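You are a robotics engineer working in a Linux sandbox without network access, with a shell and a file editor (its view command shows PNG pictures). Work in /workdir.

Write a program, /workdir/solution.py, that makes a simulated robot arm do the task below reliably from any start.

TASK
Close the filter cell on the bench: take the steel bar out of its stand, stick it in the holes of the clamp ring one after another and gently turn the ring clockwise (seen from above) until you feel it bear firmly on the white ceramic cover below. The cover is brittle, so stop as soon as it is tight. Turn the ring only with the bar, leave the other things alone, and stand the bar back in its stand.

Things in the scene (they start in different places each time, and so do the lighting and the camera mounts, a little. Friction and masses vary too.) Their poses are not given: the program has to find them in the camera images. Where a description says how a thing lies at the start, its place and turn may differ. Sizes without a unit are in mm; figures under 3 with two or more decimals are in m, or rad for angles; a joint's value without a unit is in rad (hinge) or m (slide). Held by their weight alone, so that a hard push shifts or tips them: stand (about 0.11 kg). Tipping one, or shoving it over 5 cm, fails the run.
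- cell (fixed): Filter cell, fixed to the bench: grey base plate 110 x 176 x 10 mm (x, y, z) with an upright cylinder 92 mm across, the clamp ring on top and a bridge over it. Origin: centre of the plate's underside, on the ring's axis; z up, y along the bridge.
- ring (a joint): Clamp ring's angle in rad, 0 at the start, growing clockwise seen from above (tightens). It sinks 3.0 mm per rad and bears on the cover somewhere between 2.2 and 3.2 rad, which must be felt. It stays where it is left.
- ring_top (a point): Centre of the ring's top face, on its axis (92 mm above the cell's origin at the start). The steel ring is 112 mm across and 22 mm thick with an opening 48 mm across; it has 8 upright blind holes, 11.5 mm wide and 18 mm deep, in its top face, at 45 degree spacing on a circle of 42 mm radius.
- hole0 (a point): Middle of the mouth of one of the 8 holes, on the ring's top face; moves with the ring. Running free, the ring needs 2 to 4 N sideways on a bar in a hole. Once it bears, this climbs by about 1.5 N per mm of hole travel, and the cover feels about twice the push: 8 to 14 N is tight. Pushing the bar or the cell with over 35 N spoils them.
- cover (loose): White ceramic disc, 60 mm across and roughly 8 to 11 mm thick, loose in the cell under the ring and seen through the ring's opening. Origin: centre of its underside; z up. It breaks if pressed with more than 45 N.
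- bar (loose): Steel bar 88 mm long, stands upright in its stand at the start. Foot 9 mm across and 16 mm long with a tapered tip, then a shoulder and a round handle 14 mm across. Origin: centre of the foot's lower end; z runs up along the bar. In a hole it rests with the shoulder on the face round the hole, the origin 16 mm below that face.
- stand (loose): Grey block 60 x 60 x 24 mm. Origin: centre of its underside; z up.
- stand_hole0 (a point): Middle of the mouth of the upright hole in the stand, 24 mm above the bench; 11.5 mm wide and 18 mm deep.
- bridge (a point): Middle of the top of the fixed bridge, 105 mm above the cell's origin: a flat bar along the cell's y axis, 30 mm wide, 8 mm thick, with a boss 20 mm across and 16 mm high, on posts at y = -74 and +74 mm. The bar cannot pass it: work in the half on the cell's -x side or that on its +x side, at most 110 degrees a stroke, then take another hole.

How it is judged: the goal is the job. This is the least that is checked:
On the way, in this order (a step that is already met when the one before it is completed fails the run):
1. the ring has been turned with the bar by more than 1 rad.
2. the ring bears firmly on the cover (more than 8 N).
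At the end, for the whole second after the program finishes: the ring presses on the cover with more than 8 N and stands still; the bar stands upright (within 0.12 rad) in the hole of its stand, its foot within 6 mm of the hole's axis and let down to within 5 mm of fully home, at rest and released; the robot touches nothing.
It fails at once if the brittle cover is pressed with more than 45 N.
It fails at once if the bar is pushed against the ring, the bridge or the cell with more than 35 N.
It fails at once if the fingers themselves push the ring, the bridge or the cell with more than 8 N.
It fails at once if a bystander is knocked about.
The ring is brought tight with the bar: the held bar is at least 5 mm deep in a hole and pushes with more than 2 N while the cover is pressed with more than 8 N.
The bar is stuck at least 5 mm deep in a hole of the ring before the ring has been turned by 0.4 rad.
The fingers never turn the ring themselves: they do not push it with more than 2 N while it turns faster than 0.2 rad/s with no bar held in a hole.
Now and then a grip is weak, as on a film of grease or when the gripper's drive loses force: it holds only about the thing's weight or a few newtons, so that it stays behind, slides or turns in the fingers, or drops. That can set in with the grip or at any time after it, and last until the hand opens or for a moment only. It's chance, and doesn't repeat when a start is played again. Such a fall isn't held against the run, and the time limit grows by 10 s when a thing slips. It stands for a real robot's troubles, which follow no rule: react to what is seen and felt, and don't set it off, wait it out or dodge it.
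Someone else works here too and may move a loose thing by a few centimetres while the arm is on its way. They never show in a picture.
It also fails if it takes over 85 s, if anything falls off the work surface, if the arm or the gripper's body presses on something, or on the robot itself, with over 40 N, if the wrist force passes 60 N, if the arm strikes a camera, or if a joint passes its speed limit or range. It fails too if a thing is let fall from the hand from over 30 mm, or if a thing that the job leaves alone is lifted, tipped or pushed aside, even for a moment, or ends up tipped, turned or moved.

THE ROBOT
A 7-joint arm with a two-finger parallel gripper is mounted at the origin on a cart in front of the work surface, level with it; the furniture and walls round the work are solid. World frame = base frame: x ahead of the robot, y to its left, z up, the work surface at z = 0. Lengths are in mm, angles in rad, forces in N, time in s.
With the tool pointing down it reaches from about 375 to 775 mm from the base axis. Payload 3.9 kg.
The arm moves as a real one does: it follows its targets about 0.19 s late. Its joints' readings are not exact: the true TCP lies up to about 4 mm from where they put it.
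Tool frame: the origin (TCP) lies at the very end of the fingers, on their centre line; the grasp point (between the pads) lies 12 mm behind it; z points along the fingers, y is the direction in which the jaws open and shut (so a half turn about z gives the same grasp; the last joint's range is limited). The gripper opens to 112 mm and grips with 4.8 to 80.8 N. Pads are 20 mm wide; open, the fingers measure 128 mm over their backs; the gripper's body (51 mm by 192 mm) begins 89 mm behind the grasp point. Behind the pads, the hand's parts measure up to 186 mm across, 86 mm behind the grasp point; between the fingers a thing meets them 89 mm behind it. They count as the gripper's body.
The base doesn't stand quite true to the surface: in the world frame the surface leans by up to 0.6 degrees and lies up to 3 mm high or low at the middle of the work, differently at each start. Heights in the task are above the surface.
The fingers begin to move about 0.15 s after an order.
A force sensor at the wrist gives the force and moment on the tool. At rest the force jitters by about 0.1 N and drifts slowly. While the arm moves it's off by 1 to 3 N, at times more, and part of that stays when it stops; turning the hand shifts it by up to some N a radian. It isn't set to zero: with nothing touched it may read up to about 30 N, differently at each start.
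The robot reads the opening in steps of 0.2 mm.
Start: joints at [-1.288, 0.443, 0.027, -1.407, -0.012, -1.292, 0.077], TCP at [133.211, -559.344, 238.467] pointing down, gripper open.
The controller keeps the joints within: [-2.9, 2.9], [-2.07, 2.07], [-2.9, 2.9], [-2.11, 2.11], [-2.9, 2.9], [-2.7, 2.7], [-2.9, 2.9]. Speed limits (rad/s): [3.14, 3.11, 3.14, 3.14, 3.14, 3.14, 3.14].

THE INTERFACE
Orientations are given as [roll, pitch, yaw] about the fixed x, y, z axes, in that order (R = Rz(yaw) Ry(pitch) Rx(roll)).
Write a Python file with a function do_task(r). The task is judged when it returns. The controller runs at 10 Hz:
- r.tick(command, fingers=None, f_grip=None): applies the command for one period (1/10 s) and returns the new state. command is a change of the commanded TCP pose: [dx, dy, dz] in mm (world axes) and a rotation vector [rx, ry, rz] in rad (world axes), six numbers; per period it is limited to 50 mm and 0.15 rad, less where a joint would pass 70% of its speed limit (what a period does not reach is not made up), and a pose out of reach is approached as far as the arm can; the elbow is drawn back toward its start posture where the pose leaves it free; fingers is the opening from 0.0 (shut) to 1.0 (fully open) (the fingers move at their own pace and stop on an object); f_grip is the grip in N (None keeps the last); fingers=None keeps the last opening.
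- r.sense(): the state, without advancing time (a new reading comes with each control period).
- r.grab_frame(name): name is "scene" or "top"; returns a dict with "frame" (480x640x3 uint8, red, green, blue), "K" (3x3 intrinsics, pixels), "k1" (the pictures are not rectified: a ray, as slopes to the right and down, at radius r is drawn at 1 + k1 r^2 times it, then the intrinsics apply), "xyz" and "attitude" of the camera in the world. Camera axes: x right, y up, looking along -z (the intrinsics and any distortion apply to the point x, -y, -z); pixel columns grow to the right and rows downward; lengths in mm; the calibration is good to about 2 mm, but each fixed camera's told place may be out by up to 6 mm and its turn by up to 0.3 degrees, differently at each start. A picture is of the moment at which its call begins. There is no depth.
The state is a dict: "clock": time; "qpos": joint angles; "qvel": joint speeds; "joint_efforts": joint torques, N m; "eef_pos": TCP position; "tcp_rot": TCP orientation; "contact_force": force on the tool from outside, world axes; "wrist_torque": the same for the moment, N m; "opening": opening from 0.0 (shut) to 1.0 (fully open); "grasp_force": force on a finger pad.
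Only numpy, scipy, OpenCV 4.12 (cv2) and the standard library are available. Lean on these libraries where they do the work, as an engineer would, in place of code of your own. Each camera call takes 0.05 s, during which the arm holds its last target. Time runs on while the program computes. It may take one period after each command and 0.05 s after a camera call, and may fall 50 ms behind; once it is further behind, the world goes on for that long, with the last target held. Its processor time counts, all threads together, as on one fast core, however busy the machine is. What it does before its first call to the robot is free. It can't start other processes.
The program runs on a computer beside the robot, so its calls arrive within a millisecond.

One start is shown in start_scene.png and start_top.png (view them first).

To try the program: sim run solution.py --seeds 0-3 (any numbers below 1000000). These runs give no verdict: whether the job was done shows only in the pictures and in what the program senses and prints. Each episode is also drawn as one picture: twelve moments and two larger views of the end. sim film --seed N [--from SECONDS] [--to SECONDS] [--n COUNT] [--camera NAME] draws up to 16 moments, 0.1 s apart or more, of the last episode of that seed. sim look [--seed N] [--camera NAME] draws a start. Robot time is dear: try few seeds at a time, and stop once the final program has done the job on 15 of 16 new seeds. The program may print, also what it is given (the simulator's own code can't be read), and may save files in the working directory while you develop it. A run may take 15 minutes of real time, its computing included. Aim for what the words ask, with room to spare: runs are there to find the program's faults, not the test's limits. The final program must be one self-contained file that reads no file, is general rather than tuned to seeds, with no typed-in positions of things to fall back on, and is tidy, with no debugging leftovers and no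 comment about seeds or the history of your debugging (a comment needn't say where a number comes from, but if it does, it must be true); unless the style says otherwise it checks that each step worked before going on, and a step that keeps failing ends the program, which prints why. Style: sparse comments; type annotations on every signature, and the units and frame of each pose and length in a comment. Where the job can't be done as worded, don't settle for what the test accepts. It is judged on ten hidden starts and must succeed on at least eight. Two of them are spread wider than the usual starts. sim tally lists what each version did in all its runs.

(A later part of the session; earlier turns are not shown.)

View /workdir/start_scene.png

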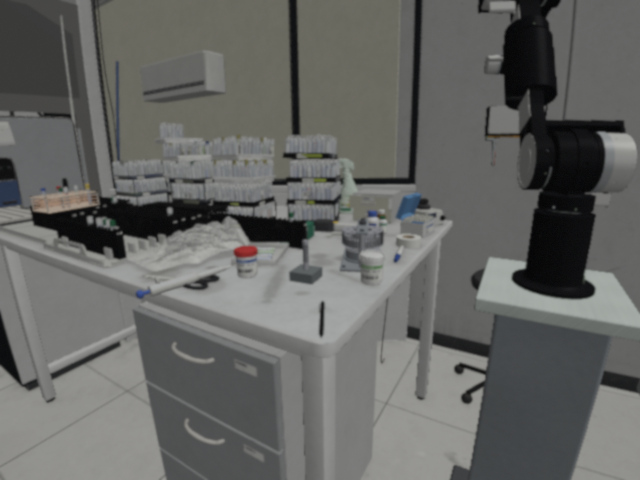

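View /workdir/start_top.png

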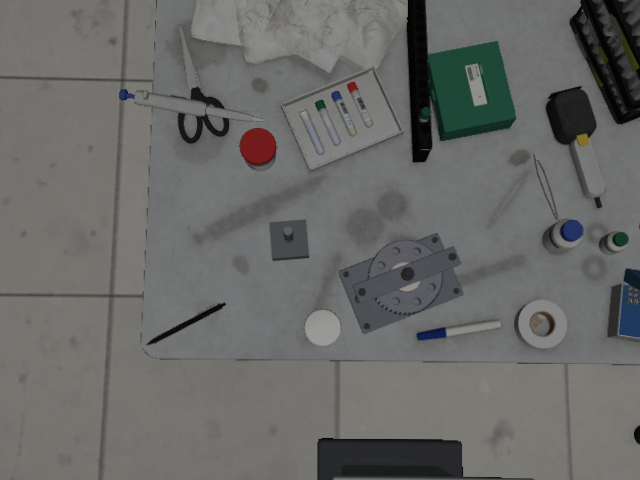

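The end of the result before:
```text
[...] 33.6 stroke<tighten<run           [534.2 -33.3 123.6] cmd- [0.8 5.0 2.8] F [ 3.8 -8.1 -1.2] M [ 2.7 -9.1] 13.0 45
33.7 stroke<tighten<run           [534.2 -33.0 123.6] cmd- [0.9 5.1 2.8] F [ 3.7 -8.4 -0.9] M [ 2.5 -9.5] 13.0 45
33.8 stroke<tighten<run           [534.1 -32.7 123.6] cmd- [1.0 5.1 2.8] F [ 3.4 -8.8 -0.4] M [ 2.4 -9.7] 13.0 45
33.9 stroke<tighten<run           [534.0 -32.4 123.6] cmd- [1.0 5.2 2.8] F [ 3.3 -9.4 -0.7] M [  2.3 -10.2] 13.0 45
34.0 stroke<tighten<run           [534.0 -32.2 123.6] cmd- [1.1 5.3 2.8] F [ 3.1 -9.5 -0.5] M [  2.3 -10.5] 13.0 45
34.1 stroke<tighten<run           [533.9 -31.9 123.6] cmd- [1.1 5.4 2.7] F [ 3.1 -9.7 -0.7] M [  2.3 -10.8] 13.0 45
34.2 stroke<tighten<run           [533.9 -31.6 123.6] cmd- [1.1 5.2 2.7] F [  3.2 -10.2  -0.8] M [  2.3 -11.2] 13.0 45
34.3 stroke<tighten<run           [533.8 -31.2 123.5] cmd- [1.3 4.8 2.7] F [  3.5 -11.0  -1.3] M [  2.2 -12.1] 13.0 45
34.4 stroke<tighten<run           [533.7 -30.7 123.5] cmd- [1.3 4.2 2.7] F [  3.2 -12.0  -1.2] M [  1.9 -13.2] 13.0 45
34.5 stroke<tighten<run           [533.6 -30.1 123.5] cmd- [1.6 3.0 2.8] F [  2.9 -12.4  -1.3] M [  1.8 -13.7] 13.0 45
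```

```bash
cd /workdir; cat > src.py <<'E'
"""Closes the filter cell: turns the clamp ring with the bar until it bears, then stands the bar back.

Lengths are in mm, angles in rad and forces in N. Points are in the world frame unless a comment says otherwise.
"""
from __future__ import annotations

from collections import deque
from typing import Any, Callable

import cv2
import numpy as np
from scipy.optimize import least_squares, minimize
from scipy.spatial.transform import Rotation
from scipy.special import expit

Array = np.ndarray
UP = np.array([0.0, 0.0, 1.0])

# The things, mm; heights above the bench
RING_Z, BRIDGE_Z, HOLE_CIRCLE, HOLE_R, HOLE_DEPTH = 92.0, 105.0, 42.0, 5.75, 18.0
STAND_HALF, STAND_Z = 30.0, 24.0
BAR_R, HANDLE, FOOT_R, FOOT = 7.0, 72.0, 4.5, 16.0
PLAY = HOLE_R - FOOT_R
SINK = 3.0  # mm per rad
BAR_WEIGHT = 0.9  # N
REACH_LO, REACH_HI = np.array([230.0, -330.0]), np.array([800.0, 600.0])  # corners of the area searched, world, mm

# The hand, tool frame, mm
CAP_X, CAP_Y, CAP_Z = 25.0, (90.5, 96.1), (-210.5, -110.0)  # black end caps of its body
SENSOR_BACK, WRIST_BACK, PAD_HALF, FULL_GAP = 215.0, 345.0, 10.0, 112.0
TICK = 0.1  # s

# The job
HOLD = 37.0  # TCP above the bar's shoulder, mm
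LIFT = 4.5  # shoulder above the ring while turning, mm
SLIDE_ROOM = 32.0  # how far the bar may have slid out of the fingers and still be held, mm
TRAVEL_Z = 195.0  # TCP height for carrying, world, mm
OPEN = 44.0  # finger gap round the bar, mm
GRIP = 45.0  # N
STROKE = np.radians(50)  # either side of the middle of the half worked in
TIGHT, TIGHT_ENOUGH = 11.0, 9.5  # push on the bar, N
LAST_LOOK = 79.0  # s; any later, the closing look at the stand would overrun the time allowed


class Failure(Exception):
    """A step kept failing."""


class BarLost(Exception):
    """The bar is not in the fingers, or not where it was left."""


# ---------------------------------------------------------------- geometry

def unit(angle: float | Array) -> Array:
    return np.stack([np.cos(angle), np.sin(angle), np.zeros_like(angle)], -1)


def bearing(vector: Array) -> float:
    return float(np.arctan2(vector[1], vector[0]))


def about_z(angle: float) -> Array:
    return np.column_stack([unit(angle), unit(angle + np.pi / 2), UP])


def hand_down(yaw: float) -> Rotation:
    return Rotation.from_euler("xyz", [np.pi, 0, yaw])


def wrap(angle: float, period: float = 2 * np.pi) -> float:
    return (angle + period / 2) % period - period / 2


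def at_height(place: Array, z: float) -> Array:
    return np.r_[place[:2], z]


def dead_zone(value: Array | float, width: float) -> Array | float:
    return value - np.clip(value, -width, width)


def segment(a: Array, b: Array, step: float) -> Array:
    """Edge samples: pairs of a point (mm, in the frame of a and b) and a unit tangent."""
    a, b = np.asarray(a, float), np.asarray(b, float)
    length = np.linalg.norm(b - a)
    n = max(2, int(length / step))
    points = a + (b - a) * ((np.arange(n) + 0.5) / n)[:, None]
    return np.stack([points, np.tile((b - a) / length, (n, 1))], 1)


def circle(centre: Array | list[float], radius: float, n: int) -> Array:
    """Edge samples of a level circle, anticlockwise (mm, in the frame of centre)."""
    a = np.arange(n) * 2 * np.pi / n
    return np.stack([np.asarray(centre, float) + radius * unit(a), unit(a + np.pi / 2)], 1)


def placed(edges: Array, R: Array, origin: Array) -> Array:
    """Edge samples taken from a thing's frame to the world; origin: world, mm."""
    return edges @ R.T + np.stack([origin, np.zeros(3)])


def box_faces(lo: list[float], hi: list[float], eye: Array) -> dict[tuple[int, int], list[tuple]]:
    """The faces (axis, side) of a box that an eye sees, each as its edges, anticlockwise. Box frame, mm."""
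    faces = {}
    for axis in range(3):
        u, v = (axis + 1) % 3, (axis + 2) % 3
        for side, at in ((-1, lo[axis]), (1, hi[axis])):
            if (eye[axis] - at) * side > 0:
                loop = [(at, lo[u], lo[v]), (at, hi[u], lo[v]), (at, hi[u], hi[v]), (at, lo[u], hi[v])][::side]
                loop = [tuple(np.roll(p, axis)) for p in loop]
                faces[axis, side] = list(zip(loop, loop[1:] + loop[:1]))
    return faces


def climb(score: Callable[[Array], float], start: Array, step: Array) -> tuple[Array, float]:
    simplex = np.vstack([np.zeros(len(start)), np.eye(len(start))])
    fit = minimize(lambda u: -score(start + u * step), simplex[0], method="Nelder-Mead",
                   options={"initial_simplex": simplex, "xatol": 0.05, "fatol": 1e-3})
    return start + fit.x * step, -fit.fun


# ---------------------------------------------------------------- seeing

def sample(image: Array, px: Array) -> Array:
    flat = px.reshape(-1, px.shape[-2], 2).astype(np.float32)
    out = cv2.remap(image, flat, None, cv2.INTER_CUBIC, borderMode=cv2.BORDER_REPLICATE)
    return out.reshape(px.shape[:-1] + image.shape[2:])


def gradients(image: Array) -> tuple[Array, Array]:
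    return cv2.Scharr(image, -1, 1, 0, scale=1 / 32), cv2.Scharr(image, -1, 0, 1, scale=1 / 32)


def peaks(score: Array, count: int, spacing: int) -> list[tuple[int, int]]:
    rows, cols = np.nonzero(score == cv2.dilate(score, np.ones((spacing, spacing), np.uint8)))
    order = np.argsort(-score[rows, cols])[:count]
    return list(zip(rows[order], cols[order]))


class Camera:
    """Points: world, mm. error: shift (mm) and rotation vector (rad) from the told pose, world axes."""

    def __init__(self, shot: dict, error: Array | None = None) -> None:
        error = np.zeros(6) if error is None else error
        self.shot, self.K, self.k1 = shot, np.asarray(shot["K"]), shot["k1"]
        self.eye = np.asarray(shot["xyz"]) + error[:3]
        self.R = (Rotation.from_rotvec(error[3:]) * Rotation.from_euler("xyz", shot["attitude"])).as_matrix()

    def project(self, points: Array) -> Array:
        c = (points - self.eye) @ self.R
        slope = c[..., :2] * [1, -1] / -c[..., 2:]
        slope = slope * (1 + self.k1 * (slope**2).sum(-1, keepdims=True))
        return slope * np.diag(self.K)[:2] + self.K[:2, 2]

    def on_plane(self, px: Array, z: float) -> Array:
        slope = cv2.undistortPoints(px.reshape(-1, 1, 2).astype(float), self.K, np.array([self.k1, 0, 0, 0]))[:, 0]
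        ray = np.c_[slope * [1, -1], -np.ones(len(slope))] @ self.R.T
        return (self.eye + ray * (z - self.eye[2]) / ray[:, 2:]).reshape(px.shape[:-1] + (3,))


class View(Camera):
    """A picture, with its camera as told. Points and edges: world, mm; shifts: pixels."""

    def __init__(self, shot: dict) -> None:
        super().__init__(shot)
        self.rgb = shot["frame"].astype(np.float32)
        self.rgb *= 120.0 / np.median(self.rgb[::4, ::4])
        self.gx, self.gy = gradients(cv2.GaussianBlur(self.rgb, (0, 0), 0.6))

    def slopes(self, edges: Array, shift: Array | float = 0.0) -> Array:
        """Colour gradient across edges, positive where their left side is the darker."""
        px = self.project(edges[:, 0])
        along = self.project(edges[:, 0] + edges[:, 1]) - px
        along /= np.linalg.norm(along, axis=1, keepdims=True) + 1e-9
        return sample(self.gy, px + shift) * along[:, :1] - sample(self.gx, px + shift) * along[:, 1:]

    def strength(self, edges: Array, knee: float) -> Array:
        g = np.sqrt((self.slopes(edges) ** 2).mean(-1))
        return g / (g + knee)

    def darkness(self, edges: Array, knee: float, shift: Array | float = 0.0) -> Array:
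        g = self.slopes(edges, shift).mean(-1)
        return g / (np.abs(g) + knee)

    def plan(self, z: float, lo: Array, hi: Array) -> tuple[Array, Array]:
        """The picture mapped on a level plane at 1.5 mm a sample, and each sample's place."""
        x, y = np.meshgrid(np.arange(lo[0], hi[0], 1.5), np.arange(lo[1], hi[1], 1.5))
        grid = np.dstack([x, y, np.full_like(x, z)])
        return sample(self.rgb, self.project(grid)), grid

    def coverage(self, corners: Array, px: Array) -> Array:
        """How much of each pixel the convex hull of some points covers."""
        hull = self.project(corners)
        hull = hull[cv2.convexHull(hull.astype(np.float32), returnPoints=False)[:, 0]]
        along = np.roll(hull, -1, 0) - hull
        inward = along[:, ::-1] * [-1, 1] / np.linalg.norm(along, axis=1, keepdims=True)
        inside = expit((px @ inward.T - (hull * inward).sum(1)) / 0.35)
        return (inside.sum(1) - 3).clip(0) if len(hull) == 4 else inside.min(1)

    def paint(self, layers: Callable[[Array, Array], list[Array]], start: Array, z: float,
              half: tuple[float, float]) -> tuple[Array, float]:
        """Refines a thing's x, y (mm) and yaw by painting its layers in their best colours; also the misfit.

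        The pixels used lie within half (mm, along the thing's x and y) of the start on the plane at z.
        """
        centre = np.rint(self.project(at_height(start, z))).astype(int)
        px = np.stack(np.meshgrid(*[np.arange(-44, 45)] * 2), -1).reshape(-1, 2) + centre
        local = (self.on_plane(px, z) - at_height(start, z)) @ about_z(start[2])
        px = px[(np.abs(local[:, :2]) < half).all(1) & (px >= 0).all(1) & (px < self.rgb.shape[1::-1]).all(1)]
        seen = self.rgb[px[:, 1], px[:, 0]]

        def misfit(pose: Array) -> Array:
            basis = np.column_stack([np.ones(len(px)), px - centre] + layers(pose, px))
            return (basis @ np.linalg.lstsq(basis, seen, rcond=None)[0] - seen).ravel()

        fit = least_squares(misfit, start, x_scale=[1, 1, 0.03], loss="soft_l1", f_scale=8.0, ftol=1e-3, max_nfev=25)
        return fit.x, fit.cost / len(px)


# Outlines of the dark boss and screw heads, cell frame, mm
SCREWS = np.concatenate([circle([0, 0, 111.0], 10.4, 32)]
                        + [circle([0, y, 107.4], 6.0, 24) for y in (-74, 74)]
                        + [circle([x, y, 12.3], 4.8, 12) for x in (-45, 45) for y in (-78, 78)])


def find_cell(view: View) -> tuple[Array, float] | None:
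    """The cell's origin (world, mm) and yaw."""
    image, grid = view.plan(111.0, REACH_LO, REACH_HI)
    boss = (np.hypot(*np.mgrid[-8:9, -8:9]) * 1.5 > 10.4).astype(np.float32)
    blobs = cv2.matchTemplate(np.pad(np.log(image.mean(2).clip(5)), 8, "edge"), boss, cv2.TM_CCOEFF_NORMED)
    yaws = np.radians(np.arange(-90, 90, 1.5))
    turned = np.concatenate([placed(SCREWS[::2], about_z(a), np.zeros(3)) for a in yaws])
    starts = []
    for at in peaks(blobs, 20, 9):
        fit = view.darkness(placed(turned, np.eye(3), at_height(grid[at], 0)), 10.0).reshape(len(yaws), -1).mean(1)
        starts.append((fit.max(), np.r_[grid[at][:2], yaws[fit.argmax()]]))
    starts.sort(key=lambda s: -s[0])

    def score(pose: Array) -> float:
        return view.darkness(placed(SCREWS, about_z(pose[2]), at_height(pose, 0)), 10.0).mean()

    pose, quality = max((climb(score, s, np.array([1, 1, 0.015])) for _, s in starts[:4]), key=lambda f: f[1])
    return (at_height(pose, 0), pose[2]) if quality > 0.4 else None


def find_holes(view: View, origin: Array, yaw: float) -> float:
    """World bearing of one of the ring's holes, for a cell at origin (world, mm)."""
    # A hole shows mainly by its far wall, a few mm below its mouth.
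    rim = circle(origin + (RING_Z + 4.0) * UP, HOLE_R, 20)

    def score(phase: float) -> float:
        bearings = phase + np.arange(8) * np.pi / 4
        clear = bearings[np.abs(np.cos(bearings - yaw)) > 0.6]
        return view.strength(np.concatenate([placed(rim, np.eye(3), HOLE_CIRCLE * unit(b)) for b in clear]), 8.0).mean()

    return max(np.radians(np.arange(0, 45, 0.5)), key=score)


def edge_fields(image: Array) -> tuple[Array, Array, Array]:
    """Cosine and sine of twice the gradient's angle, and how busy the image is; all level off at faint edges."""
    gx, gy = gradients(image)
    xx, xy, yy = (gx * gx).mean(2), (gx * gy).mean(2), (gy * gy).mean(2)
    return (xx - yy) / (xx + yy + 4), 2 * xy / (xx + yy + 4), (xx + yy) / (xx + yy + 9)


def line_scores(cos2: Array, sin2: Array, yaws: Array, lines: list[tuple[list, list, float]]) -> Array:
    """For each yaw and sample of a plan, how well edges follow lines (two ends in mm, thing's frame, and a sign).

    The sign is 1 for a line along the thing's y and -1 for one along its x.
    """
    scores = []
    for yaw in yaws:
        kernel = np.zeros((71, 71), np.float32)
        for a, b, sign in lines:
            ends = np.rint(35 + np.array([a, b]) @ about_z(yaw)[:2, :2].T / 1.5).astype(int)
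            cv2.line(kernel, ends[0], ends[1], sign)
        aligned = cos2 * float(np.cos(2 * yaw)) + sin2 * float(np.sin(2 * yaw))
        scores.append(cv2.filter2D(aligned, -1, kernel / np.abs(kernel).sum()))
    return np.array(scores)


def stand_layers(view: View, pose: Array, loaded: bool, px: Array) -> list[Array]:
    """Pixel coverage of the stand's faces and of its bar or hole. pose: x, y (world, mm) and yaw."""
    R, origin = about_z(pose[2]), at_height(pose, 0)
    faces = box_faces([-STAND_HALF, -STAND_HALF, 0], [STAND_HALF, STAND_HALF, STAND_Z], (view.eye - origin) @ R)
    layers = [view.coverage(np.array(face)[:, 0] @ R.T + origin, px) for face in faces.values()]
    mouth = circle(origin + STAND_Z * UP, BAR_R if loaded else HOLE_R, 16)[:, 0]
    if loaded:
        return layers + [view.coverage(np.r_[mouth, mouth + HANDLE * UP], px), view.coverage(mouth + HANDLE * UP, px)]
    hole = view.coverage(mouth, px)
    return layers + [hole, hole * view.coverage(mouth - HOLE_DEPTH * UP, px)]


def find_stand(view: View, lo: Array, hi: Array) -> tuple[Array, bool] | None:
    """The mouth of the stand's hole, looked for between two corners (world, mm), and whether the bar is in it."""
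    image, grid = view.plan(STAND_Z, lo - 45, hi + 45)
    cos2, sin2, busy = edge_fields(image)
    radius = np.hypot(*np.mgrid[-20:21, -20:21]) * 1.5
    middle, around = radius < 9, (radius > 15) & (radius < 26)
    sides = [([s, -27], [s, 27], 1.0) for s in (-30, 30)] + [([-27, s], [27, s], -1.0) for s in (-30, 30)]
    yaws = np.radians(np.arange(0, 90, 5.0))
    scores = line_scores(cos2, sin2, yaws, sides)
    scores += cv2.filter2D(busy, -1, 0.5 * middle / middle.sum() - around / around.sum())
    at = np.unravel_index(scores.argmax(), scores.shape)
    if scores[at] < 0.68:
        dbg('stand none', scores[at])
        return None
    start = np.r_[grid[at[1:]][:2], yaws[at[0]]]
    fits = {loaded: view.paint(lambda pose, px: stand_layers(view, pose, loaded, px), start, STAND_Z / 2, (39, 39))
            for loaded in (True, False)}
    dbg('stand', scores[at], fits[True][1], fits[False][1])
    loaded = fits[True][1] < fits[False][1]
    return at_height(fits[loaded][0], STAND_Z), loaded


def upright_bar_score(view: View, shoulder: Array) -> float:
    """How clearly the dark flank of an upright bar shows above a point (world, mm)."""
    ahead = bearing(shoulder - view.eye)
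    right, top = BAR_R * unit(ahead - np.pi / 2), shoulder + HANDLE * UP
    near = placed(circle(np.zeros(3), BAR_R, 24)[7:18], about_z(ahead), np.zeros(3))
    parts = [placed(near * [[1], [-1]], np.eye(3), top), segment(shoulder + right, top + right, 6),
             segment(top - right, shoulder - right, 6)]
    return view.darkness(np.concatenate(parts), 8.0).mean()


def lying_layers(view: View, pose: Array, px: Array) -> list[Array]:
    """Pixel coverage of a lying bar, in strips. pose: x, y of its middle (world, mm), bearing from foot to top."""
    R, origin = about_z(pose[2]), at_height(pose, BAR_R)
    top = (HANDLE + FOOT) / 2
    layers = []
    for (a, b), radius, strips in (((top - HANDLE, top), BAR_R, 5), ((-top, top - HANDLE), FOOT_R, 3)):
        cuts = np.linspace(-radius, radius, strips + 1)
        for left, right in zip(cuts, cuts[1:]):
            corners = np.array([[x, y, 0.0] for x in (a, b) for y in (left, right)])
            layers.append(view.coverage(corners @ R.T + origin, px))
    return layers


def find_lying_bar(view: View, before: View, clear: Callable[[Array], bool]) -> tuple[Array, float] | None:
    """The middle (world, mm) and foot-to-top bearing of a bar on the bench that an earlier picture lacks."""
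    image, grid = view.plan(BAR_R, REACH_LO, REACH_HI)
    change = np.log(image.clip(10) / before.plan(BAR_R, REACH_LO, REACH_HI)[0].clip(10))
    cos2, sin2, _ = edge_fields(40.0 * change)
    yaws = np.radians(np.arange(0, 180, 7.5))
    left, right = (line_scores(cos2, sin2, yaws, [([-38, y], [38, y], -1.0)]) for y in (-6, 6))
    scores = np.minimum(left, right)
    best = scores.max(0)
    for at in peaks(best, 12, 31):
        dbg('lying', grid[at], best[at], clear(grid[at]))
        if best[at] > 0.5 and clear(grid[at]):
            yaw = yaws[scores[:, at[0], at[1]].argmax()]
            fits = [view.paint(lambda pose, px: lying_layers(view, pose, px), np.r_[grid[at][:2], yaw + turn], BAR_R, (58, 15))
                    for turn in (0.0, np.pi)]
            dbg('fits', *fits[0], *fits[1])
            pose = min(fits, key=lambda f: f[1])[0]
            return at_height(pose, BAR_R), pose[2]
    return None


def find_caps(view: View, tcp: Array, R: Array) -> list[tuple[Array, Array]]:
    """For each end cap of the hand in plain view: a point of it by the arm's readings (world, mm) and its pixel."""
    shifts = np.stack(np.meshgrid(*[np.arange(-16.0, 17.0)] * 2), -1).reshape(-1, 1, 2)
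    found = []
    for side in (-1, 1):
        y = sorted(side * np.array(CAP_Y))
        faces = box_faces([-CAP_X, y[0], CAP_Z[0]], [CAP_X, y[1], CAP_Z[1]], (view.eye - tcp) @ R)
        black = [edge for face, edges in faces.items() if face != (1, -side) for edge in edges]
        if not black:
            continue
        outline = placed(np.concatenate([segment(a, b, 1.0) for a, b in black if (b, a) not in black]), R, tcp)
        along = view.project(outline[:, 0] + outline[:, 1]) - view.project(outline[:, 0])
        length = np.linalg.norm(along, axis=1) + 1e-9
        weight = length / length.sum()
        start = shifts[(view.darkness(outline, 20.0, shifts) @ weight).argmax(), 0]
        shift, quality = climb(lambda s: view.darkness(outline, 20.0, s) @ weight, start, np.full(2, 0.5))
        # Edges must pin the cap in both directions of the picture.
        support = np.linalg.eigvalsh(along.T * (view.darkness(outline, 20.0, shift) / length) @ along)[0]
        dbg('cap', side, shift, quality, support)
        if quality > 0.52 and support > 5.0:
            point = weight @ outline[:, 0]
            found.append((point, view.project(point) + shift))
    return found


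def aligned_camera(told: Camera, sightings: list[tuple[Array, Array]]) -> Camera:
    """The likeliest true camera, given points (world, mm) and the pixels they showed at."""
    points, pixels = map(np.array, zip(*sightings))
    spread = np.array([3.5, 3.5, 3.5, 0.003, 0.003, 0.005])

    def misfit(u: Array) -> Array:
        return np.r_[(Camera(told.shot, u * spread).project(points) - pixels).ravel() / 0.35, u]

    return Camera(told.shot, least_squares(misfit, np.zeros(6), loss="soft_l1", f_scale=2.0).x * spread)


def clearance(camera: Camera, tcp: Array, yaw: float, point: Array) -> float:
    """How far round a point the camera sees past the arm, hand down at tcp (all world, mm); negative if hidden."""
    out = unit(bearing(tcp))
    left, jaws, wrist = np.cross(UP, out), unit(yaw + np.pi / 2), tcp + WRIST_BACK * UP
    limbs = [(tcp - z * UP - 80 * jaws, tcp - z * UP + 80 * jaws, 32) for z in CAP_Z]
    limbs += [(tcp, wrist, 35), (wrist - 5 * left, wrist + 75 * left, 45),
              (wrist + 20 * left, 150 * out + 30 * left + 720 * UP, 58)]
    centres = np.concatenate([np.linspace(a, b, 12) for a, b, _ in limbs])
    scale = (camera.eye[2] - point[2]) / (camera.eye[2] - centres[:, 2])
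    shadows = camera.eye + (centres - camera.eye) * scale[:, None]
    return (np.linalg.norm(shadows - point, axis=1) - np.repeat([r for _, _, r in limbs], 12) * scale).min()


def likeness(before: View, after: View, mouth: Array) -> float:
    """Correlation of two pictures over the stand with its hole at mouth (world, mm), leaving out the bar."""
    mask = np.zeros(before.rgb.shape[:2], np.uint8)
    for radius, low, high, value in ((1.5 * STAND_HALF, 0.0, STAND_Z, 1), (2 * BAR_R, STAND_Z - 3, TRAVEL_Z, 0)):
        rims = np.concatenate([circle(at_height(mouth, z), radius, 16)[:, 0] for z in (low, high)])
        cv2.fillConvexPoly(mask, cv2.convexHull(np.rint(before.project(rims)).astype(np.int32)), value)
    a, b = (np.r_[v.gx[mask > 0], v.gy[mask > 0]].mean(1) for v in (before, after))
    return np.corrcoef(a, b)[0, 1]


# ---------------------------------------------------------------- moving and feeling

class Arm:
    """Positions and heights: TCP, world, mm. Forces: on the tool, world, N."""

    def __init__(self, robot: Any) -> None:
        self.robot = robot
        self.state = robot.sense()
        self.goal, self.R = self.pos, self.attitude
        self.last_goal = self.goal
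        self.recent = deque([self.state] * 3, 3)
        self.zero = np.zeros(6)
        self.holding = False

    @property
    def pos(self) -> Array:
        return np.array(self.state["eef_pos"])

    @property
    def attitude(self) -> Rotation:
        return Rotation.from_euler("xyz", self.state["tcp_rot"])

    @property
    def yaw(self) -> float:
        return wrap(bearing(self.R.as_matrix()[:, 1]) + np.pi / 2)

    @property
    def gap(self) -> float:
        return self.state["opening"] * FULL_GAP

    @property
    def velocity(self) -> Array:
        return (self.pos - self.recent[-2]["eef_pos"]) / TICK

    def wrench(self, count: int) -> Array:
        return np.mean([np.r_[s["contact_force"], s["wrist_torque"]] for s in list(self.recent)[-count:]], 0)

    def tare(self) -> None:
        self.zero = self.wrench(3)

    def force(self, count: int = 1) -> Array:
        """Force on the bar's foot. Sideways it is read from the moment, which is far steadier."""
        w = self.wrench(count) - self.zero
        lever = (self.R.as_matrix()[:, 2] * SENSOR_BACK - UP * (HOLD + FOOT / 2)) / 1000
        return np.array([(w[4] + lever[0] * w[2]) / lever[2], (lever[1] * w[2] - w[3]) / lever[2], w[2]])

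    def side_force(self, count: int = 1) -> float:
        return float(np.hypot(*self.force(count)[:2]))

    def step(self, goal: Array | None = None, R: Rotation | None = None, trim: Array | float = 0.0,
             **fingers: float) -> None:
        """One period. trim (mm) shifts the command for good without shifting the goal."""
        goal = self.goal if goal is None else goal
        R = self.R if R is None else R
        self.state = self.robot.tick(np.r_[goal - self.goal + trim, (R * self.R.inv()).as_rotvec()], **fingers)
        self.last_goal, self.goal, self.R = self.goal, goal, R
        self.recent.append(self.state)
        if self.holding and self.gap < BAR_R:
            self.holding = False
            raise BarLost

    def wait(self, ticks: int, stop: Callable[[], bool] = lambda: False) -> bool:
        """False if stop() cut it short."""
        for _ in range(ticks):
            self.step()
            if stop():
                return False
        return True

    def glide(self, goal: Array, R: Rotation | None = None, speed: float = 300.0, swing: bool = False,
              stop: Callable[[], bool] = lambda: False) -> bool:
        """Moves straight, or swings round the base, at up to speed (mm/s). False if stop() cut it short."""
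        start, R0 = self.goal, self.R
        turn = np.zeros(3) if R is None else (R * R0.inv()).as_rotvec()

        def along(u: float) -> Array:
            point = start + u * (goal - start)
            if not swing:
                return point
            radius = (1 - u) * np.hypot(*start[:2]) + u * np.hypot(*goal[:2])
            return at_height(radius * unit((1 - u) * bearing(start) + u * bearing(goal)), point[2])

        length = np.linalg.norm(along(0.51) - along(0.49)) * 50
        seconds = max(1.5 * length / speed, np.sqrt(length / 200), 1.1 * np.linalg.norm(turn), TICK)
        for u in np.linspace(0, 1, int(np.ceil(seconds / TICK)) + 1)[1:]:
            u = u * u * (3 - 2 * u)
            self.step(along(u), Rotation.from_rotvec(u * turn) * R0)
            if stop():
                return False
        return True

    def settle(self) -> None:
        """Waits for the arm to come to rest at its goal, making up for motion the controller left out."""
        for _ in range(3):
            self.wait(2)
            self.wait(7, lambda: np.linalg.norm(self.velocity) < 5.0 and np.linalg.norm(self.goal - self.pos) < 2.5)
            if np.linalg.norm(self.goal - self.pos) < 5.5 and (self.R * self.attitude.inv()).magnitude() < 0.025:
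                return
            dbg('made up', self.goal - self.pos, (self.R * self.attitude.inv()).magnitude())
            goal, R, self.goal, self.R = self.goal, self.R, self.pos, self.attitude
            self.glide(goal, R)
        raise Failure(f"the arm does not reach {self.goal.round()}")

    def open(self) -> None:
        self.holding = False
        self.step(fingers=OPEN / FULL_GAP)
        if self.wait(15, lambda: abs(self.gap - OPEN) < 8.0):
            raise Failure("the fingers do not open")

    def close(self) -> None:
        """Grips the bar."""
        self.step(fingers=0.0, f_grip=GRIP)
        self.wait(2)
        self.wait(12, lambda: abs(self.gap - self.recent[-2]["opening"] * FULL_GAP) < 0.5)
        self.holding = abs(self.gap - 2 * BAR_R) < 3.0
        if not self.holding:
            raise BarLost

    def feel_down(self, floor: float, slow_below: float = np.inf) -> tuple[str, float]:
        """Lowers the hand toward the height floor, giving way sideways.

        Returns "firm", "slides" (what it met pushes the bar through the fingers) or "nothing", and the height.
        """
        touched = None
        for _ in range(120):
            force, z, side = self.force(), self.pos[2], self.side_force()
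            if force[2] > 12.0 or force[2] > 6.5 and self.velocity[2] > -2.0:
                self.step(at_height(self.goal, z))
                return "firm", z
            if force[2] < 1.1 or side > force[2]:
                touched = None
            elif touched is None:
                touched = z
            if touched is not None and touched - z > 3.0:
                return "slides", touched
            if z < floor + 1.5 and self.goal[2] <= floor and self.velocity[2] > -3.0:
                return "nothing", z
            height = self.goal[2] - TICK * (4.0 if force[2] > 1.5 else 9.0 if z < slow_below else 14.0)
            if force[2] > 2.5 and self.velocity[2] < -4.0:
                height = max(height, z - 1.0)  # takes back the lead the command has over the arm
            lowest = floor if z < floor + 1.5 else floor - 4.0
            give = np.clip(0.12 * dead_zone(force[:2], 0.6), -0.5, 0.5)
            drift = dead_zone(self.last_goal - self.pos, 0.2) * [1, 1, 0] * (side < 0.6 and force[2] < 1.1)
            self.step(np.r_[self.goal[:2] + give, max(height, lowest)], trim=0.12 * drift)
        raise Failure("the bar neither goes down nor comes to rest")

    def find_hole(self, place: Array, seat: float, floor: float, wall: float,
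                  search: Callable[[], bool] = lambda: True) -> tuple[str, float]:
        """Lets the bar down, no lower than floor, into the hole near place, trying round about if it misses.

        seat: the height expected with the shoulder down. wall: side force that shows the foot to be in a hole.
        Returns what feel_down does, or "walled" (in the hole, but hanging low), or "missed" if not search().
        """
        tries = [r * unit(self.yaw + np.pi / 2 + a) for r, n in ((3.2, 6), (6.0, 10)) for a in np.arange(n) * 2 * np.pi / n]
        face = None
        for offset in tries:
            outcome, z = self.feel_down(floor, seat + FOOT + 6.0)
            dbg('feel', outcome, z - seat, self.pos[:2] - place[:2])
            if outcome == "firm" and z < seat + 6.0 or face is not None and z < face - 11.0:
                return outcome, z
            if face is None and not search():
                return "missed", z
            if outcome == "nothing" or outcome == "slides" and abs(z - seat - FOOT) > 5.0:
                return outcome, z
            face = z if face is None else face
            above = at_height(self.goal, z + 6.0)
            self.step(above)
            self.wait(4)

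            def walled() -> bool:
                return self.side_force(2) > wall

            if not (self.glide(at_height(place + offset, above[2]), speed=15.0, stop=walled) and self.wait(3, walled)):
                self.step(above)
                return "walled", z
        raise Failure("the bar finds no hole")


# ---------------------------------------------------------------- the job

class Job:
    """Places: world as the arm's readings have it, mm; those named seen: as the top camera's told pose has it.

    A seat is the TCP height (world, mm) at which the held bar's shoulder rests on the face round a hole.
    """

    def __init__(self, robot: Any) -> None:
        self.robot, self.arm = robot, Arm(robot)
        self.first, self.stand_picture = self.look("top"), self.look("scene")
        self.camera: Camera = self.first
        self.sightings: list[tuple[Array, Array]] = []
        cell, stand = find_cell(self.first), find_stand(self.first, REACH_LO, REACH_HI)
        if cell is None or stand is None:
            raise Failure(f"the {'cell' if cell is None else 'stand'} is not in view")
        (self.cell_seen, cell_yaw), self.stand_seen = cell, stand[0]
        self.hole = find_holes(self.first, self.cell_seen, cell_yaw)  # world bearing of the hole in use
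        # The half worked in, by the bearing of its middle: the one nearer the middle of the arm's reach.
        self.flip = min((0.0, np.pi),
                        key=lambda a: abs(np.linalg.norm(self.cell_seen + HOLE_CIRCLE * unit(cell_yaw + a)) - 560))
        self.middle = cell_yaw + self.flip
        self.nudge = np.zeros(3)  # from where the ring was seen to where it was felt
        self.stand_seat, self.ring_seat = STAND_Z + HOLD, RING_Z + HOLD
        self.turned, self.tight = 0.0, False

    def say(self, text: str) -> None:
        print(f"{self.arm.state['clock']:5.1f} s  {text}")

    def look(self, camera: str) -> View:
        return View(self.robot.grab_frame(camera))

    def true_place(self, seen: Array) -> Array:
        return self.camera.on_plane(self.first.project(seen), seen[2])

    @property
    def centre(self) -> Array:
        return at_height(self.true_place(self.cell_seen + BRIDGE_Z * UP), 0.0) + self.nudge

    @property
    def hole_place(self) -> Array:
        return self.centre + HOLE_CIRCLE * unit(self.hole)

    def clear(self, seen: Array) -> float:
        return clearance(self.first, self.arm.goal, self.arm.yaw, seen)

    def sight_hand(self, view: View) -> bool:
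        """Aligns the top camera with the arm, by the resting hand in a picture just taken; False if it is unclear."""
        caps = find_caps(view, self.arm.pos, self.arm.attitude.as_matrix())
        if caps:
            self.sightings += caps
            self.camera = aligned_camera(self.first, self.sightings)
        return bool(caps)

    def align_camera(self) -> None:
        """Sights the hand where it stands, turning it if neither end cap shows."""
        arm, yaw = self.arm, self.arm.yaw
        for turn in (0.0, -0.5, 0.6):
            if turn:
                arm.glide(arm.goal, hand_down(yaw + turn))
                arm.settle()
            if self.sight_hand(self.look("top")):
                return
        if not self.sightings:
            raise Failure("the top camera does not make out the hand")

    def travel(self, place: Array, z: float, yaw: float) -> None:
        """Goes over everything to above place, then to TCP height z."""
        arm = self.arm
        if np.linalg.norm(place[:2] - arm.goal[:2]) > 15.0:
            if arm.goal[2] < TRAVEL_Z - 5:
                arm.glide(at_height(arm.goal, TRAVEL_Z))
            arm.glide(at_height(place, max(z, TRAVEL_Z)), hand_down(yaw), 400.0 if arm.holding else 470.0, swing=True)
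        arm.glide(at_height(place, z), hand_down(yaw))
        arm.settle()

    def uncover(self, seen: Array, radius: float) -> View:
        """A picture from the top, the arm moved aside if need be to show a disc (mm) round a place."""
        arm = self.arm
        if self.clear(seen) > radius:
            arm.settle()
        else:
            spots = [at_height(seen, TRAVEL_Z) + d * unit(a) for d in range(120, 520, 40) for a in np.arange(12) * np.pi / 6]
            spots = [p for p in spots if 430 < np.hypot(*p[:2]) < 620 and abs(bearing(p)) < 1.15]
            spots.sort(key=lambda p: np.linalg.norm(p - arm.goal) + np.linalg.norm(p[:2] - seen[:2]))
            spot = next((p for p in spots if clearance(self.first, p, bearing(p), seen) > radius), spots[-1])
            self.travel(spot, TRAVEL_Z, bearing(spot))
        view = self.look("top")
        self.sight_hand(view)
        return view

    def update_stand(self, view: View) -> bool | None:
        """Notes where a picture just taken shows the stand. Whether the bar is in it; None if it does not show."""
        found = find_stand(view, self.stand_seen[:2] - 90, self.stand_seen[:2] + 90)
        if found is None or self.clear(found[0]) < 45.0:
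            return None
        shift = np.linalg.norm(found[0] - self.stand_seen)
        dbg('shift', shift)
        if shift > 4.0:
            self.say(f"the stand has moved by {shift:.0f} mm")
        self.stand_seen, self.stand_picture = found[0], self.look("scene")
        return found[1]

    def see_stand(self) -> bool:
        """Finds the stand afresh; True if the bar is in it."""
        for radius in (65.0, 130.0):
            loaded = self.update_stand(self.uncover(self.stand_seen, radius))
            if loaded is not None:
                return loaded
        raise Failure("the stand is no longer in view")

    def stand_unmoved(self) -> bool:
        """Asks the scene camera, as the arm hides the stand from above."""
        score = likeness(self.stand_picture, self.look("scene"), self.stand_seen)
        dbg('likeness', score)
        return score > 0.93

    def hover_at_stand(self, z: float) -> None:
        self.travel(self.true_place(self.stand_seen), z, bearing(self.stand_seen) + 0.3)

    def reach_round_bar(self, place: Array, seat: float) -> bool:
        """Lowers the open fingers round the upright bar; False if they meet something."""
        arm = self.arm
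        arm.tare()
        arm.glide(at_height(place, seat + HANDLE - HOLD + 10.0))
        if not arm.glide(at_height(place, seat), speed=70.0, stop=lambda: arm.force()[2] > 5.0):
            arm.step(arm.pos + 10.0 * UP)
            return False
        arm.settle()
        return True

    def grip_bar(self, seat: float) -> float:
        """Grips the bar, which stands in a hole between the open fingers, and tries the grip; the seat as felt."""
        arm = self.arm
        for _ in range(4):
            if abs(arm.goal[2] - seat) > 0.5:
                arm.glide(at_height(arm.goal, seat))
                arm.settle()
            arm.wait(1)
            arm.tare()
            arm.close()
            arm.zero[2] -= BAR_WEIGHT
            outcome, z = arm.feel_down(seat - 5.0)
            if outcome == "firm":
                return z
            self.say("the grip is weak: gripping again")
            arm.open()
        raise Failure("the grip on the bar stays weak")

    def pull_out(self, seat: float) -> None:
        self.arm.glide(at_height(self.arm.goal, seat + FOOT + 8.0), speed=55.0)

    def take_from_stand(self) -> None:
        for last in (False, False, True):
            self.hover_at_stand(STAND_Z + HANDLE + 22.0)
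            self.align_camera()
            if ((last or self.stand_unmoved()) and self.reach_round_bar(self.true_place(self.stand_seen), STAND_Z + HOLD)
                    and (last or self.stand_unmoved())):
                self.stand_seat = self.grip_bar(STAND_Z + HOLD)
                self.pull_out(self.stand_seat)
                return self.say("bar taken from its stand")
            if not self.see_stand():
                raise BarLost
        raise Failure("the fingers do not get down round the bar")

    def take_in_ring(self) -> None:
        self.travel(self.hole_place, self.ring_seat + HANDLE - HOLD + 20.0, self.hole - self.flip)
        if not self.reach_round_bar(self.hole_place, self.ring_seat):
            raise BarLost
        self.ring_seat = self.grip_bar(self.ring_seat)

    def regrip_in_ring(self) -> None:
        self.say("the bar has slid in the fingers: gripping it again")
        self.arm.open()
        self.ring_seat = self.grip_bar(self.ring_seat)

    def choose_hole(self) -> None:
        """Takes the hole with the longest stroke before it."""
        first = self.middle + STROKE - np.pi / 8
        self.hole = first + wrap(self.hole - first, np.pi / 4)

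    def let_into_ring(self, floor: float) -> Array:
        """Lets the bar down into the hole below it, to TCP height floor at most; how far aside the hole was (mm)."""
        arm, place = self.arm, self.hole_place
        arm.tare()
        arm.step(at_height(place, arm.goal[2]))
        outcome, z = arm.find_hole(place, self.ring_seat, floor, 2.5)
        if outcome == "firm" and abs(z - self.ring_seat) < 6.0:
            self.ring_seat = z
        elif outcome != "nothing" or floor < self.ring_seat:
            self.regrip_in_ring()
        return at_height(arm.goal - place, 0.0)

    def carry_to_ring(self) -> None:
        self.choose_hole()
        self.travel(self.hole_place, self.ring_seat + FOOT + SLIDE_ROOM, self.hole - self.flip)
        self.sight_hand(self.look("top"))
        self.nudge += self.let_into_ring(self.ring_seat - 6.0)

    def change_hole(self) -> None:
        """Moves the drawn bar to the next hole; if it turns out to be still in the last one, grips it there."""
        arm, hole, start, R = self.arm, self.hole, self.arm.goal, self.arm.R
        self.choose_hole()
        arm.zero[3:] = self.free_moment
        if arm.glide(at_height(self.hole_place, start[2]), hand_down(self.hole - self.flip),
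                     stop=lambda: arm.side_force() > 3.0):
            arm.settle()
            self.hole += self.let_into_ring(self.ring_seat + LIFT) @ unit(self.hole + np.pi / 2) / HOLE_CIRCLE
        else:
            self.hole = hole
            arm.glide(start, R)
            self.regrip_in_ring()

    def follow_ring(self) -> tuple[float, Array]:
        """Notes how far the hand has turned the ring; the push on it, and the direction the ring pushes back in."""
        at = self.hole + wrap(bearing(self.arm.pos - self.centre) - self.hole)
        back = unit(at + np.pi / 2)
        push = self.arm.force() @ back
        lead = PLAY + max(push, 0.0) / 12.0  # of the hand over the hole, mm
        advance = max(0.0, self.hole - at - lead / HOLE_CIRCLE)
        self.hole -= advance
        self.turned += advance
        self.ring_seat -= SINK * advance
        return push, back

    def stroke(self) -> Array:
        """Turns the ring until it resists, the stroke ends or the grip gives; the wrench read at the hardest push.

        The hand turns with the ring, so that a pad pushes the bar squarely.
        """
        arm, centre, end = self.arm, self.centre, self.middle - STROKE
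        angle = self.hole + wrap(bearing(arm.goal - centre) - self.hole)
        radius, speed, resting = np.hypot(*(arm.goal - centre)[:2]), 0.0, 0
        pushes: list[tuple[float, Array]] = []
        arm.step(at_height(arm.goal, self.ring_seat + LIFT))
        while True:
            push, back = self.follow_ring()
            pushes.append((push, arm.wrench(1)))
            weak = arm.gap > 2 * BAR_R + 1.0 or arm.state["grasp_force"] < GRIP / 3
            if push > TIGHT or weak or resting > 3 or np.linalg.norm(arm.force()) > 24.0:
                break
            if angle > end:
                wanted = 4.0 if push > 6.5 else 24.0 if self.turned < 1.95 else 11.0  # mm/s
                speed = min(wanted, speed + 5.0, 5.0 + 4.0 * (angle - end) * HOLE_CIRCLE)
                angle -= speed * TICK / HOLE_CIRCLE
            else:
                resting += 1
            radius += np.clip(0.05 * dead_zone(arm.force() @ unit(angle), 1.0), -0.3, 0.3)
            arm.step(at_height(centre + radius * unit(angle), self.ring_seat + LIFT), hand_down(angle - self.flip))
        dbg('stroke', self.turned, push, radius, weak, arm.force())
        arm.step(arm.goal + back * max(0.0, (arm.pos - arm.goal) @ back - 1.0))
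        for _ in range(15):
            push, back = self.follow_ring()
            pushes.append((push, arm.wrench(1)))
            if push < 2.0 or weak:
                break
            arm.step(arm.goal + 0.7 * back)
        arm.step(arm.goal + back * ((arm.pos - arm.goal) @ back + 0.5))
        return max(pushes[-25:], key=lambda p: p[0])[1]

    def draw_bar(self) -> None:
        """Tries the grip by pressing the shoulder on the ring, then draws the bar from its hole."""
        outcome, z = self.arm.feel_down(self.ring_seat - 4.0)
        dbg('check', outcome, z - self.ring_seat)
        if outcome == "firm" and abs(z - self.ring_seat) < 2.5:
            self.ring_seat = z
        else:
            self.regrip_in_ring()
        self.pull_out(self.ring_seat)
        self.arm.wait(2)

    def tighten(self) -> None:
        """Starts with the bar in a hole and ends with it drawn."""
        arm = self.arm
        for count in range(6):
            if count:
                self.change_hole()
            hardest = self.stroke()
            self.draw_bar()
            self.free_moment = arm.wrench(2)[3:]
            arm.zero = hardest  # the push is measured against the free bar, which the sensor's drift cannot falsify
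            push = -arm.force(2) @ unit(self.hole + np.pi / 2)
            arm.tare()
            self.say(f"ring at {self.turned:.2f} rad, last push {push:.1f} N")
            self.tight = push > TIGHT_ENOUGH and self.turned > 1.9
            if self.tight or self.turned > 3.8:
                return

    def put_back(self) -> None:
        arm = self.arm
        for last in (False, False, True):
            arm.glide(at_height(arm.goal, TRAVEL_Z))
            self.see_stand()
            self.hover_at_stand(self.stand_seat + FOOT + SLIDE_ROOM)
            self.sight_hand(self.look("top"))
            if last or self.stand_unmoved():
                place = self.true_place(self.stand_seen)
                arm.tare()
                arm.step(at_height(place, arm.goal[2]))
                outcome, _ = arm.find_hole(place, self.stand_seat, self.stand_seat - 6.0, 0.4,
                                           lambda: last or self.stand_unmoved())
                if outcome != "missed":
                    break
        arm.step(at_height(arm.goal, arm.pos[2] + 1.0))
        arm.open()
        arm.glide(at_height(arm.goal, TRAVEL_Z))
        if arm.state["clock"] < LAST_LOOK and not self.see_stand():
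            raise BarLost

    def stand_up(self, middle_seen: Array, heading: float) -> str:
        """Picks the lying bar up and stands it in the hole where it is needed next; "ring" or "stand".

        The hand leans toward the bar's top end, so that it leans the other way, and stays aloft, with the bar upright.
        """
        arm, along = self.arm, unit(heading)
        shoulder = self.true_place(middle_seen) - (HANDLE - FOOT) / 2 * along
        grasp = shoulder + 47.0 * along
        lean = next((a for a in np.radians([45, 35, 25])
                     if 400 < np.hypot(*(grasp + WRIST_BACK * np.sin(a) * along)[:2]) < 700), np.radians(15))
        yaw = bearing(grasp) + wrap(heading - bearing(grasp), np.pi)
        R = Rotation.from_rotvec(lean * np.cross(UP, along)) * hand_down(yaw)
        tcp = grasp - PAD_HALF * np.cos(lean) * np.sin(2 * lean) * along  # the pads' low corners straddle grasp
        corner = PAD_HALF * np.sin(lean)  # below the TCP
        arm.glide(at_height(tcp, TRAVEL_Z), hand_down(yaw), 470.0, swing=True)
        arm.glide(at_height(tcp, 130.0), R)
        arm.settle()
        arm.tare()
        if not arm.glide(at_height(tcp, corner + 12.0), speed=120.0, stop=lambda: arm.force()[2] > 6.0):
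            raise Failure("something is in the way of the fallen bar")
        arm.settle()
        arm.tare()
        outcome, z = arm.feel_down(corner - 8.0)
        dbg('bench', outcome, z - corner, arm.state['qpos'])
        if outcome != "firm" or z > corner + 7.0:
            raise Failure("the fingers do not get down round the fallen bar")
        arm.step(at_height(arm.goal, z + 2.5))
        arm.close()
        held = R.inv().apply(at_height(shoulder, z - corner + BAR_R) - arm.pos) * [1, 0, 1]  # shoulder, tool frame
        arm.glide(at_height(arm.goal, 130.0), speed=200.0)

        if not self.tight:
            self.choose_hole()
        mouth = (self.true_place(self.stand_seen) if self.tight
                 else at_height(self.hole_place, self.ring_seat - HOLD))
        toward = bearing(mouth) - np.pi / 2  # heading of the bar for the wrist to swing out to the left
        yaw = bearing(mouth) + wrap(yaw + toward - heading - bearing(mouth))
        R = Rotation.from_rotvec((lean - np.pi / 2) * np.cross(UP, unit(toward))) * hand_down(yaw)
        seated = mouth - R.apply(held)
        arm.glide(at_height(arm.goal, TRAVEL_Z + 20.0), hand_down(arm.yaw))
        arm.glide((arm.goal + at_height(seated, arm.goal[2])) / 2, hand_down((arm.yaw + yaw) / 2), swing=True)
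        arm.glide(at_height(seated, TRAVEL_Z + 20.0), hand_down(yaw), swing=True)
        arm.glide(seated + (FOOT + 45.0) * UP, R)
        arm.settle()
        arm.glide(seated + (FOOT + 12.0) * UP)
        arm.settle()
        for point, px in find_caps(self.look("top"), arm.pos, arm.attitude.as_matrix())[:1]:
            seated = seated + point - self.camera.on_plane(px, point[2])
            dbg('tilt fix', point - self.camera.on_plane(px, point[2]), arm.state['qpos'])
        arm.tare()
        arm.step(at_height(seated, arm.goal[2]))
        arm.find_hole(seated, seated[2], seated[2] - 7.0, np.inf)
        arm.open()
        arm.glide(arm.goal + 45.0 * UP - R.apply([0, 0, 30.0]))
        arm.glide(at_height(arm.goal, TRAVEL_Z + 20.0), hand_down(yaw))
        self.say("the fallen bar stands again")
        if self.tight and not self.see_stand():
            raise BarLost
        return "stand" if self.tight else "ring"

    def recover_bar(self) -> str:
        """Looks for the lost bar and sees that it stands in a hole; "ring" or "stand"."""
        arm = self.arm
        self.say("the bar is lost: looking for it")
        below = at_height(arm.goal, STAND_Z)
        arm.open()
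        arm.glide(at_height(arm.goal, max(arm.goal[2], TRAVEL_Z)))
        face = self.cell_seen + (RING_Z - SINK * self.turned) * UP
        for seen, radius in ((below, 90.0), (face, 170.0), (self.stand_seen, 170.0)):
            view = self.uncover(seen, radius)
            if self.clear(self.stand_seen) > 55.0 and self.update_stand(view):
                return "stand"
            bearings = [b for b in self.middle + np.radians(np.arange(-58, 59))
                        if self.clear(face + HOLE_CIRCLE * unit(b)) > 25.0]
            scores = [upright_bar_score(view, face + HOLE_CIRCLE * unit(b)) for b in bearings]
            dbg('upright', max(scores, default=0.0))
            if max(scores, default=0.0) > 0.4:
                hole = bearings[np.argmax(scores)]
                self.turned += wrap(self.hole - hole, np.pi / 4)
                self.hole = hole
                return "ring"
            lying = find_lying_bar(view, self.first, lambda p: self.clear(p) > 45.0 and np.hypot(*(p - face)[:2]) > 70.0)
            if lying is not None:
                return self.stand_up(*lying)
        raise Failure("the bar has dropped and is nowhere to be picked up")

    def run(self) -> None:
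        arm = self.arm
        cap = self.cell_seen + (self.first.eye - self.cell_seen) * 0.25  # an end cap here shows against the cell
        spot = cap + CAP_Y[1] * unit(bearing(cap) + np.pi / 2)
        spot *= max(1.0, 450 / np.hypot(*spot[:2]))
        arm.step(fingers=OPEN / FULL_GAP)
        self.travel(spot, TRAVEL_Z, bearing(spot))
        self.align_camera()
        if not self.stand_unmoved():
            self.see_stand()
        for attempt in range(4):
            try:
                where = self.recover_bar() if attempt else "stand"
                if where == "ring":
                    self.take_in_ring()
                elif not self.tight:
                    self.take_from_stand()
                    self.carry_to_ring()
                if not self.tight:
                    self.tighten()
                elif where == "ring":
                    self.draw_bar()
                if arm.holding:
                    self.put_back()
            except BarLost:
                continue
            if not self.tight:
                raise Failure("the ring does not come to bear; the bar is back in its stand")
            return self.say("done: the ring is tight and the bar is back in its stand")
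        raise Failure("the bar keeps getting lost")


def do_task(r: Any) -> None:
    try:
        Job(r).run()
    except Failure as why:
        print(f"stopped: {why}")
E
python3 - <<'E'
s=open('src.py').read()
s=s.replace("        arm.zero[3:] = self.free_moment\n","").replace("            self.free_moment = arm.wrench(2)[3:]\n","")
s=s.replace("            arm.tare()\n            self.say(f\"ring at","            arm.zero = arm.wrench(2)\n            self.say(f\"ring at")
s=s.replace("""    # A hole shows mainly by its far wall, a few mm below its mouth.
    rim = circle(origin + (RING_Z + 4.0) * UP, HOLE_R, 20)""","""    # A hole's strongest edges lie a little beyond its middle, seen from the camera.
    rim = circle(origin + (RING_Z + 4.0) * UP, HOLE_R, 20)""")
open('src.py','w').write(s)
E
cat > harness.py <<'E'


import pickle as _pk, sys as _sys
_R=[None]
def dbg(*a):
    np.set_printoptions(suppress=True,precision=2,linewidth=200)
    print('      [%.1f]'%(_R[0].last['clock']),*[round(float(x),2) if isinstance(x,(float,np.floating)) else x for x in a])
class _Proxy:
    # fault: (function names that must be on the stack, ticks in there, kind, duration in ticks)
    def __init__(s,r): s.r=r; s.log=[]; s.shots=[]; s.last={'clock':0}; s.cmd=np.zeros(3); s.n=0; s.left=0; s.fault=None
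    def sense(s): s.last=s.r.sense(); return s.last
    def tick(s,c,**k):
        f=_sys._getframe(2); n=[]
        while f: n.append(f.f_code.co_name); f=f.f_back
        F=s.fault; spoof=False
        if F and all(x in n for x in F[0].split()):
            s.n+=1
            if s.n==F[1]: s.left=F[3]; print('      FAULT',F,s.last['clock'],s.last['eef_pos'].round())
        if s.left:
            if k.get('fingers',0)>0: s.left=0
            else:
                s.left-=1; spoof=True
                k=dict(fingers=0.0,f_grip=45.) if not s.left else dict(fingers=0.0,f_grip=4.8) if F[2]=='weak' else dict(fingers=F[2]/112)
        s.last=dict(s.r.tick(c,**k)); s.cmd=s.cmd+c[:3]; a=_sys._getframe(1).f_locals['self']
        if spoof and F[2]!='weak': s.last['opening']=13/112; s.last['grasp_force']=45.
        s.log.append(('<'.join(n[:3]),s.cmd.copy(),s.last,a.zero.copy())); return s.last
    def grab_frame(s,n):
        f=s.r.grab_frame(n); s.shots.append((n,s.last,f))
        if len(s.shots)==1: s.key='%d'%(abs(f['xyz'][0])*1000); s.fault=FAULTS.get(s.key,FAULTS.get('*'))
        return f
_do=do_task
def do_task(r):
    p=_Proxy(r); _R[0]=p
    try: _do(p)
    except Exception as e:
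        import traceback; print(p.last['clock'],traceback.format_exc())
    finally:
        print('log',p.key)
        _pk.dump((p.log,p.shots),open('/workdir/d/run_%s.pkl'%p.key,'wb'))
E
cat > go.sh <<'E'
#!/bin/bash
# usage: go.sh seeds 'faults dict'
cd /workdir; (cat src.py harness.py; echo "FAULTS=${2:-{\}}") > dev.py; sim run dev.py --seeds $1 > d/out.txt
grep -Ev ' cap |\] stand [01]|shift 0|likeness 1.0|printed' d/out.txt
E
chmod +x go.sh
cat > t1.py <<'E'
import pickle,glob,time,src
from src import *
src.dbg=lambda *a:print(*[round(x,2) if isinstance(x,(float,np.floating)) else x for x in a],end=' ')
cv2.setNumThreads(1)
np.set_printoptions(suppress=True,precision=2,linewidth=200)
D=[pickle.load(open(f,'rb')) for f in sorted(glob.glob('d/cap_*.pkl'))]
for i,d in enumerate(D):
    t=time.time();v=View(d['top'][0]); o,yaw=find_cell(v); ph=find_holes(v,o,yaw)
    st=find_stand(v,REACH_LO,REACH_HI)
    print(i,o,round(np.degrees(wrap(ph-yaw,np.pi/4)),1),st,round(time.time()-t,2),'bar',round(upright_bar_score(v,st[0]),2),'ring',round(max(upright_bar_score(v,o+92*UP+42*unit(yaw+f+b)) for f in(0,np.pi) for b in np.radians(np.arange(-58,59))),2))
E
OMP_NUM_THREADS=1 python3 t1.py
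```

```text
stand 1.13 37.51 56.43 0 [526.74   8.75   0.  ] 0.3 (array([530.34, 329.95,  24.  ]), np.True_) 0.58 bar 0.48 ring 0.26
stand 1.16 35.46 64.59 1 [536.   -58.84   0.  ] -0.1 (array([540.11, 365.98,  24.  ]), np.True_) 0.52 bar 0.58 ring 0.25
stand 1.24 41.39 65.78 2 [ 551.89 -110.74    0.  ] -0.1 (array([547.69, 304.03,  24.  ]), np.True_) 0.52 bar 0.48 ring 0.19
stand 1.2 36.72 69.29 3 [563.19  11.4    0.  ] 0.0 (array([570.93, 388.31,  24.  ]), np.True_) 0.57 bar 0.48 ring 0.22
stand 1.07 33.34 64.14 4 [478.06 133.47   0.  ] 0.3 (array([576.24, 243.17,  24.  ]), np.True_) 0.58 bar 0.6 ring 0.24
stand 1.22 19.16 31.28 5 [520.68 148.04   0.  ] -0.1 (array([400.75, 215.64,  24.  ]), np.True_) 0.52 bar 0.46 ring 0.24
stand 0.94 31.05 48.95 6 [541.24  73.76   0.  ] -0.3 (array([525.28, 293.81,  24.  ]), np.True_) 0.49 bar 0.57 ring 0.21
stand 1.2 23.16 32.06 7 [548.87  10.51   0.  ] 0.3 (array([457.3 , 204.99,  24.  ]), np.True_) 0.51 bar 0.5 ring 0.26
stand 1.01 29.36 58.27 8 [534.1   43.35   0.  ] -0.2 (array([523.37, 324.86,  24.  ]), np.True_) 0.52 bar 0.6 ring 0.29
stand 0.9 13.67 27.12 9 [581.09 -22.28   0.  ] 0.3 (array([424.64, 252.07,  24.  ]), np.True_) 0.54 bar 0.6 ring 0.15
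stand 1.24 22.53 31.75 10 [516.62  17.99   0.  ] 0.0 (array([424.03, 201.7 ,  24.  ]), np.True_) 0.61 bar 0.32 ring 0.24
stand 1.19 20.16 60.82 11 [501.54   9.48   0.  ] -0.1 (array([591.07, 396.15,  24.  ]), np.True_) 0.55 bar 0.51 ring 0.28
stand 1.15 36.87 58.49 12 [523.03 109.29   0.  ] -0.1 (array([519.28, 333.39,  24.  ]), np.True_) 0.53 bar 0.48 ring 0.23
stand 1.19 21.97 48.75 13 [539.2   41.91   0.  ] -0.4 (array([622.38, 320.41,  24.  ]), np.True_) 0.52 bar 0.51 ring 0.22
stand 1.2 39.44 59.69 14 [464.38  74.34   0.  ] 0.3 (array([521.91, 337.66,  24.  ]), np.True_) 0.53 bar 0.45 ring 0.28
stand 1.11 11.44 28.47 15 [556.52 -17.57   0.  ] 0.1 (array([484.03, 325.19,  24.  ]), np.True_) 0.52 bar 0.56 ring 0.18
stand 1.07 33.22 60.88 16 [493.33  56.87   0.  ] -0.1 (array([562.36, 251.71,  24.  ]), np.True_) 0.53 bar 0.56 ring 0.25
stand 1.15 39.32 70.72 17 [538.36  46.85   0.  ] 0.2 (array([620.92, 300.35,  24.  ]), np.True_) 0.51 bar 0.51 ring 0.2
stand 0.99 30.69 47.82 18 [507.45  57.21   0.  ] -0.1 (array([545.4 , 270.49,  24.  ]), np.True_) 0.51 bar 0.52 ring 0.25
stand 1.13 33.73 55.5 19 [506.98 168.13   0.  ] -0.2 (array([584.62, 352.02,  24.  ]), np.True_) 0.54 bar 0.47 ring 0.26
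stand 1.28 17.04 35.86 20 [550.14  21.74   0.  ] -0.2 (array([385.29, 217.77,  24.  ]), np.True_) 0.52 bar -0.19 ring 0.2
stand 1.19 13.43 20.88 21 [542.7   84.88   0.  ] 0.2 (array([510.42, 261.46,  24.  ]), np.True_) 0.51 bar 0.51 ring 0.22
stand 1.26 36.6 50.25 22 [494.07  -8.78   0.  ] 0.3 (array([504.92, 185.34,  24.  ]), np.True_) 0.55 bar 0.34 ring 0.24
stand 1.04 31.54 49.21 23 [486.42  51.68   0.  ] -0.1 (array([515.73, 284.19,  24.  ]), np.True_) 0.52 bar 0.51 ring 0.27
stand 0.85 39.51 85.73 24 [538.95  21.03   0.  ] -0.0 (array([570.76, 308.41,  24.  ]), np.True_) 0.49 bar 0.65 ring 0.23
stand 1.23 18.49 25.92 25 [528.97  13.8    0.  ] -0.1 (array([447.24, 195.79,  24.  ]), np.True_) 0.51 bar 0.42 ring 0.23
stand 1.19 35.07 68.29 26 [540.86  95.38   0.  ] -0.2 (array([583.76, 378.98,  24.  ]), np.True_) 0.52 bar 0.54 ring 0.23
stand 1.05 20.39 36.14 27 [541.72  23.89   0.  ] -0.1 (array([525.67, 257.01,  24.  ]), np.True_) 0.53 bar 0.55 ring 0.19
```

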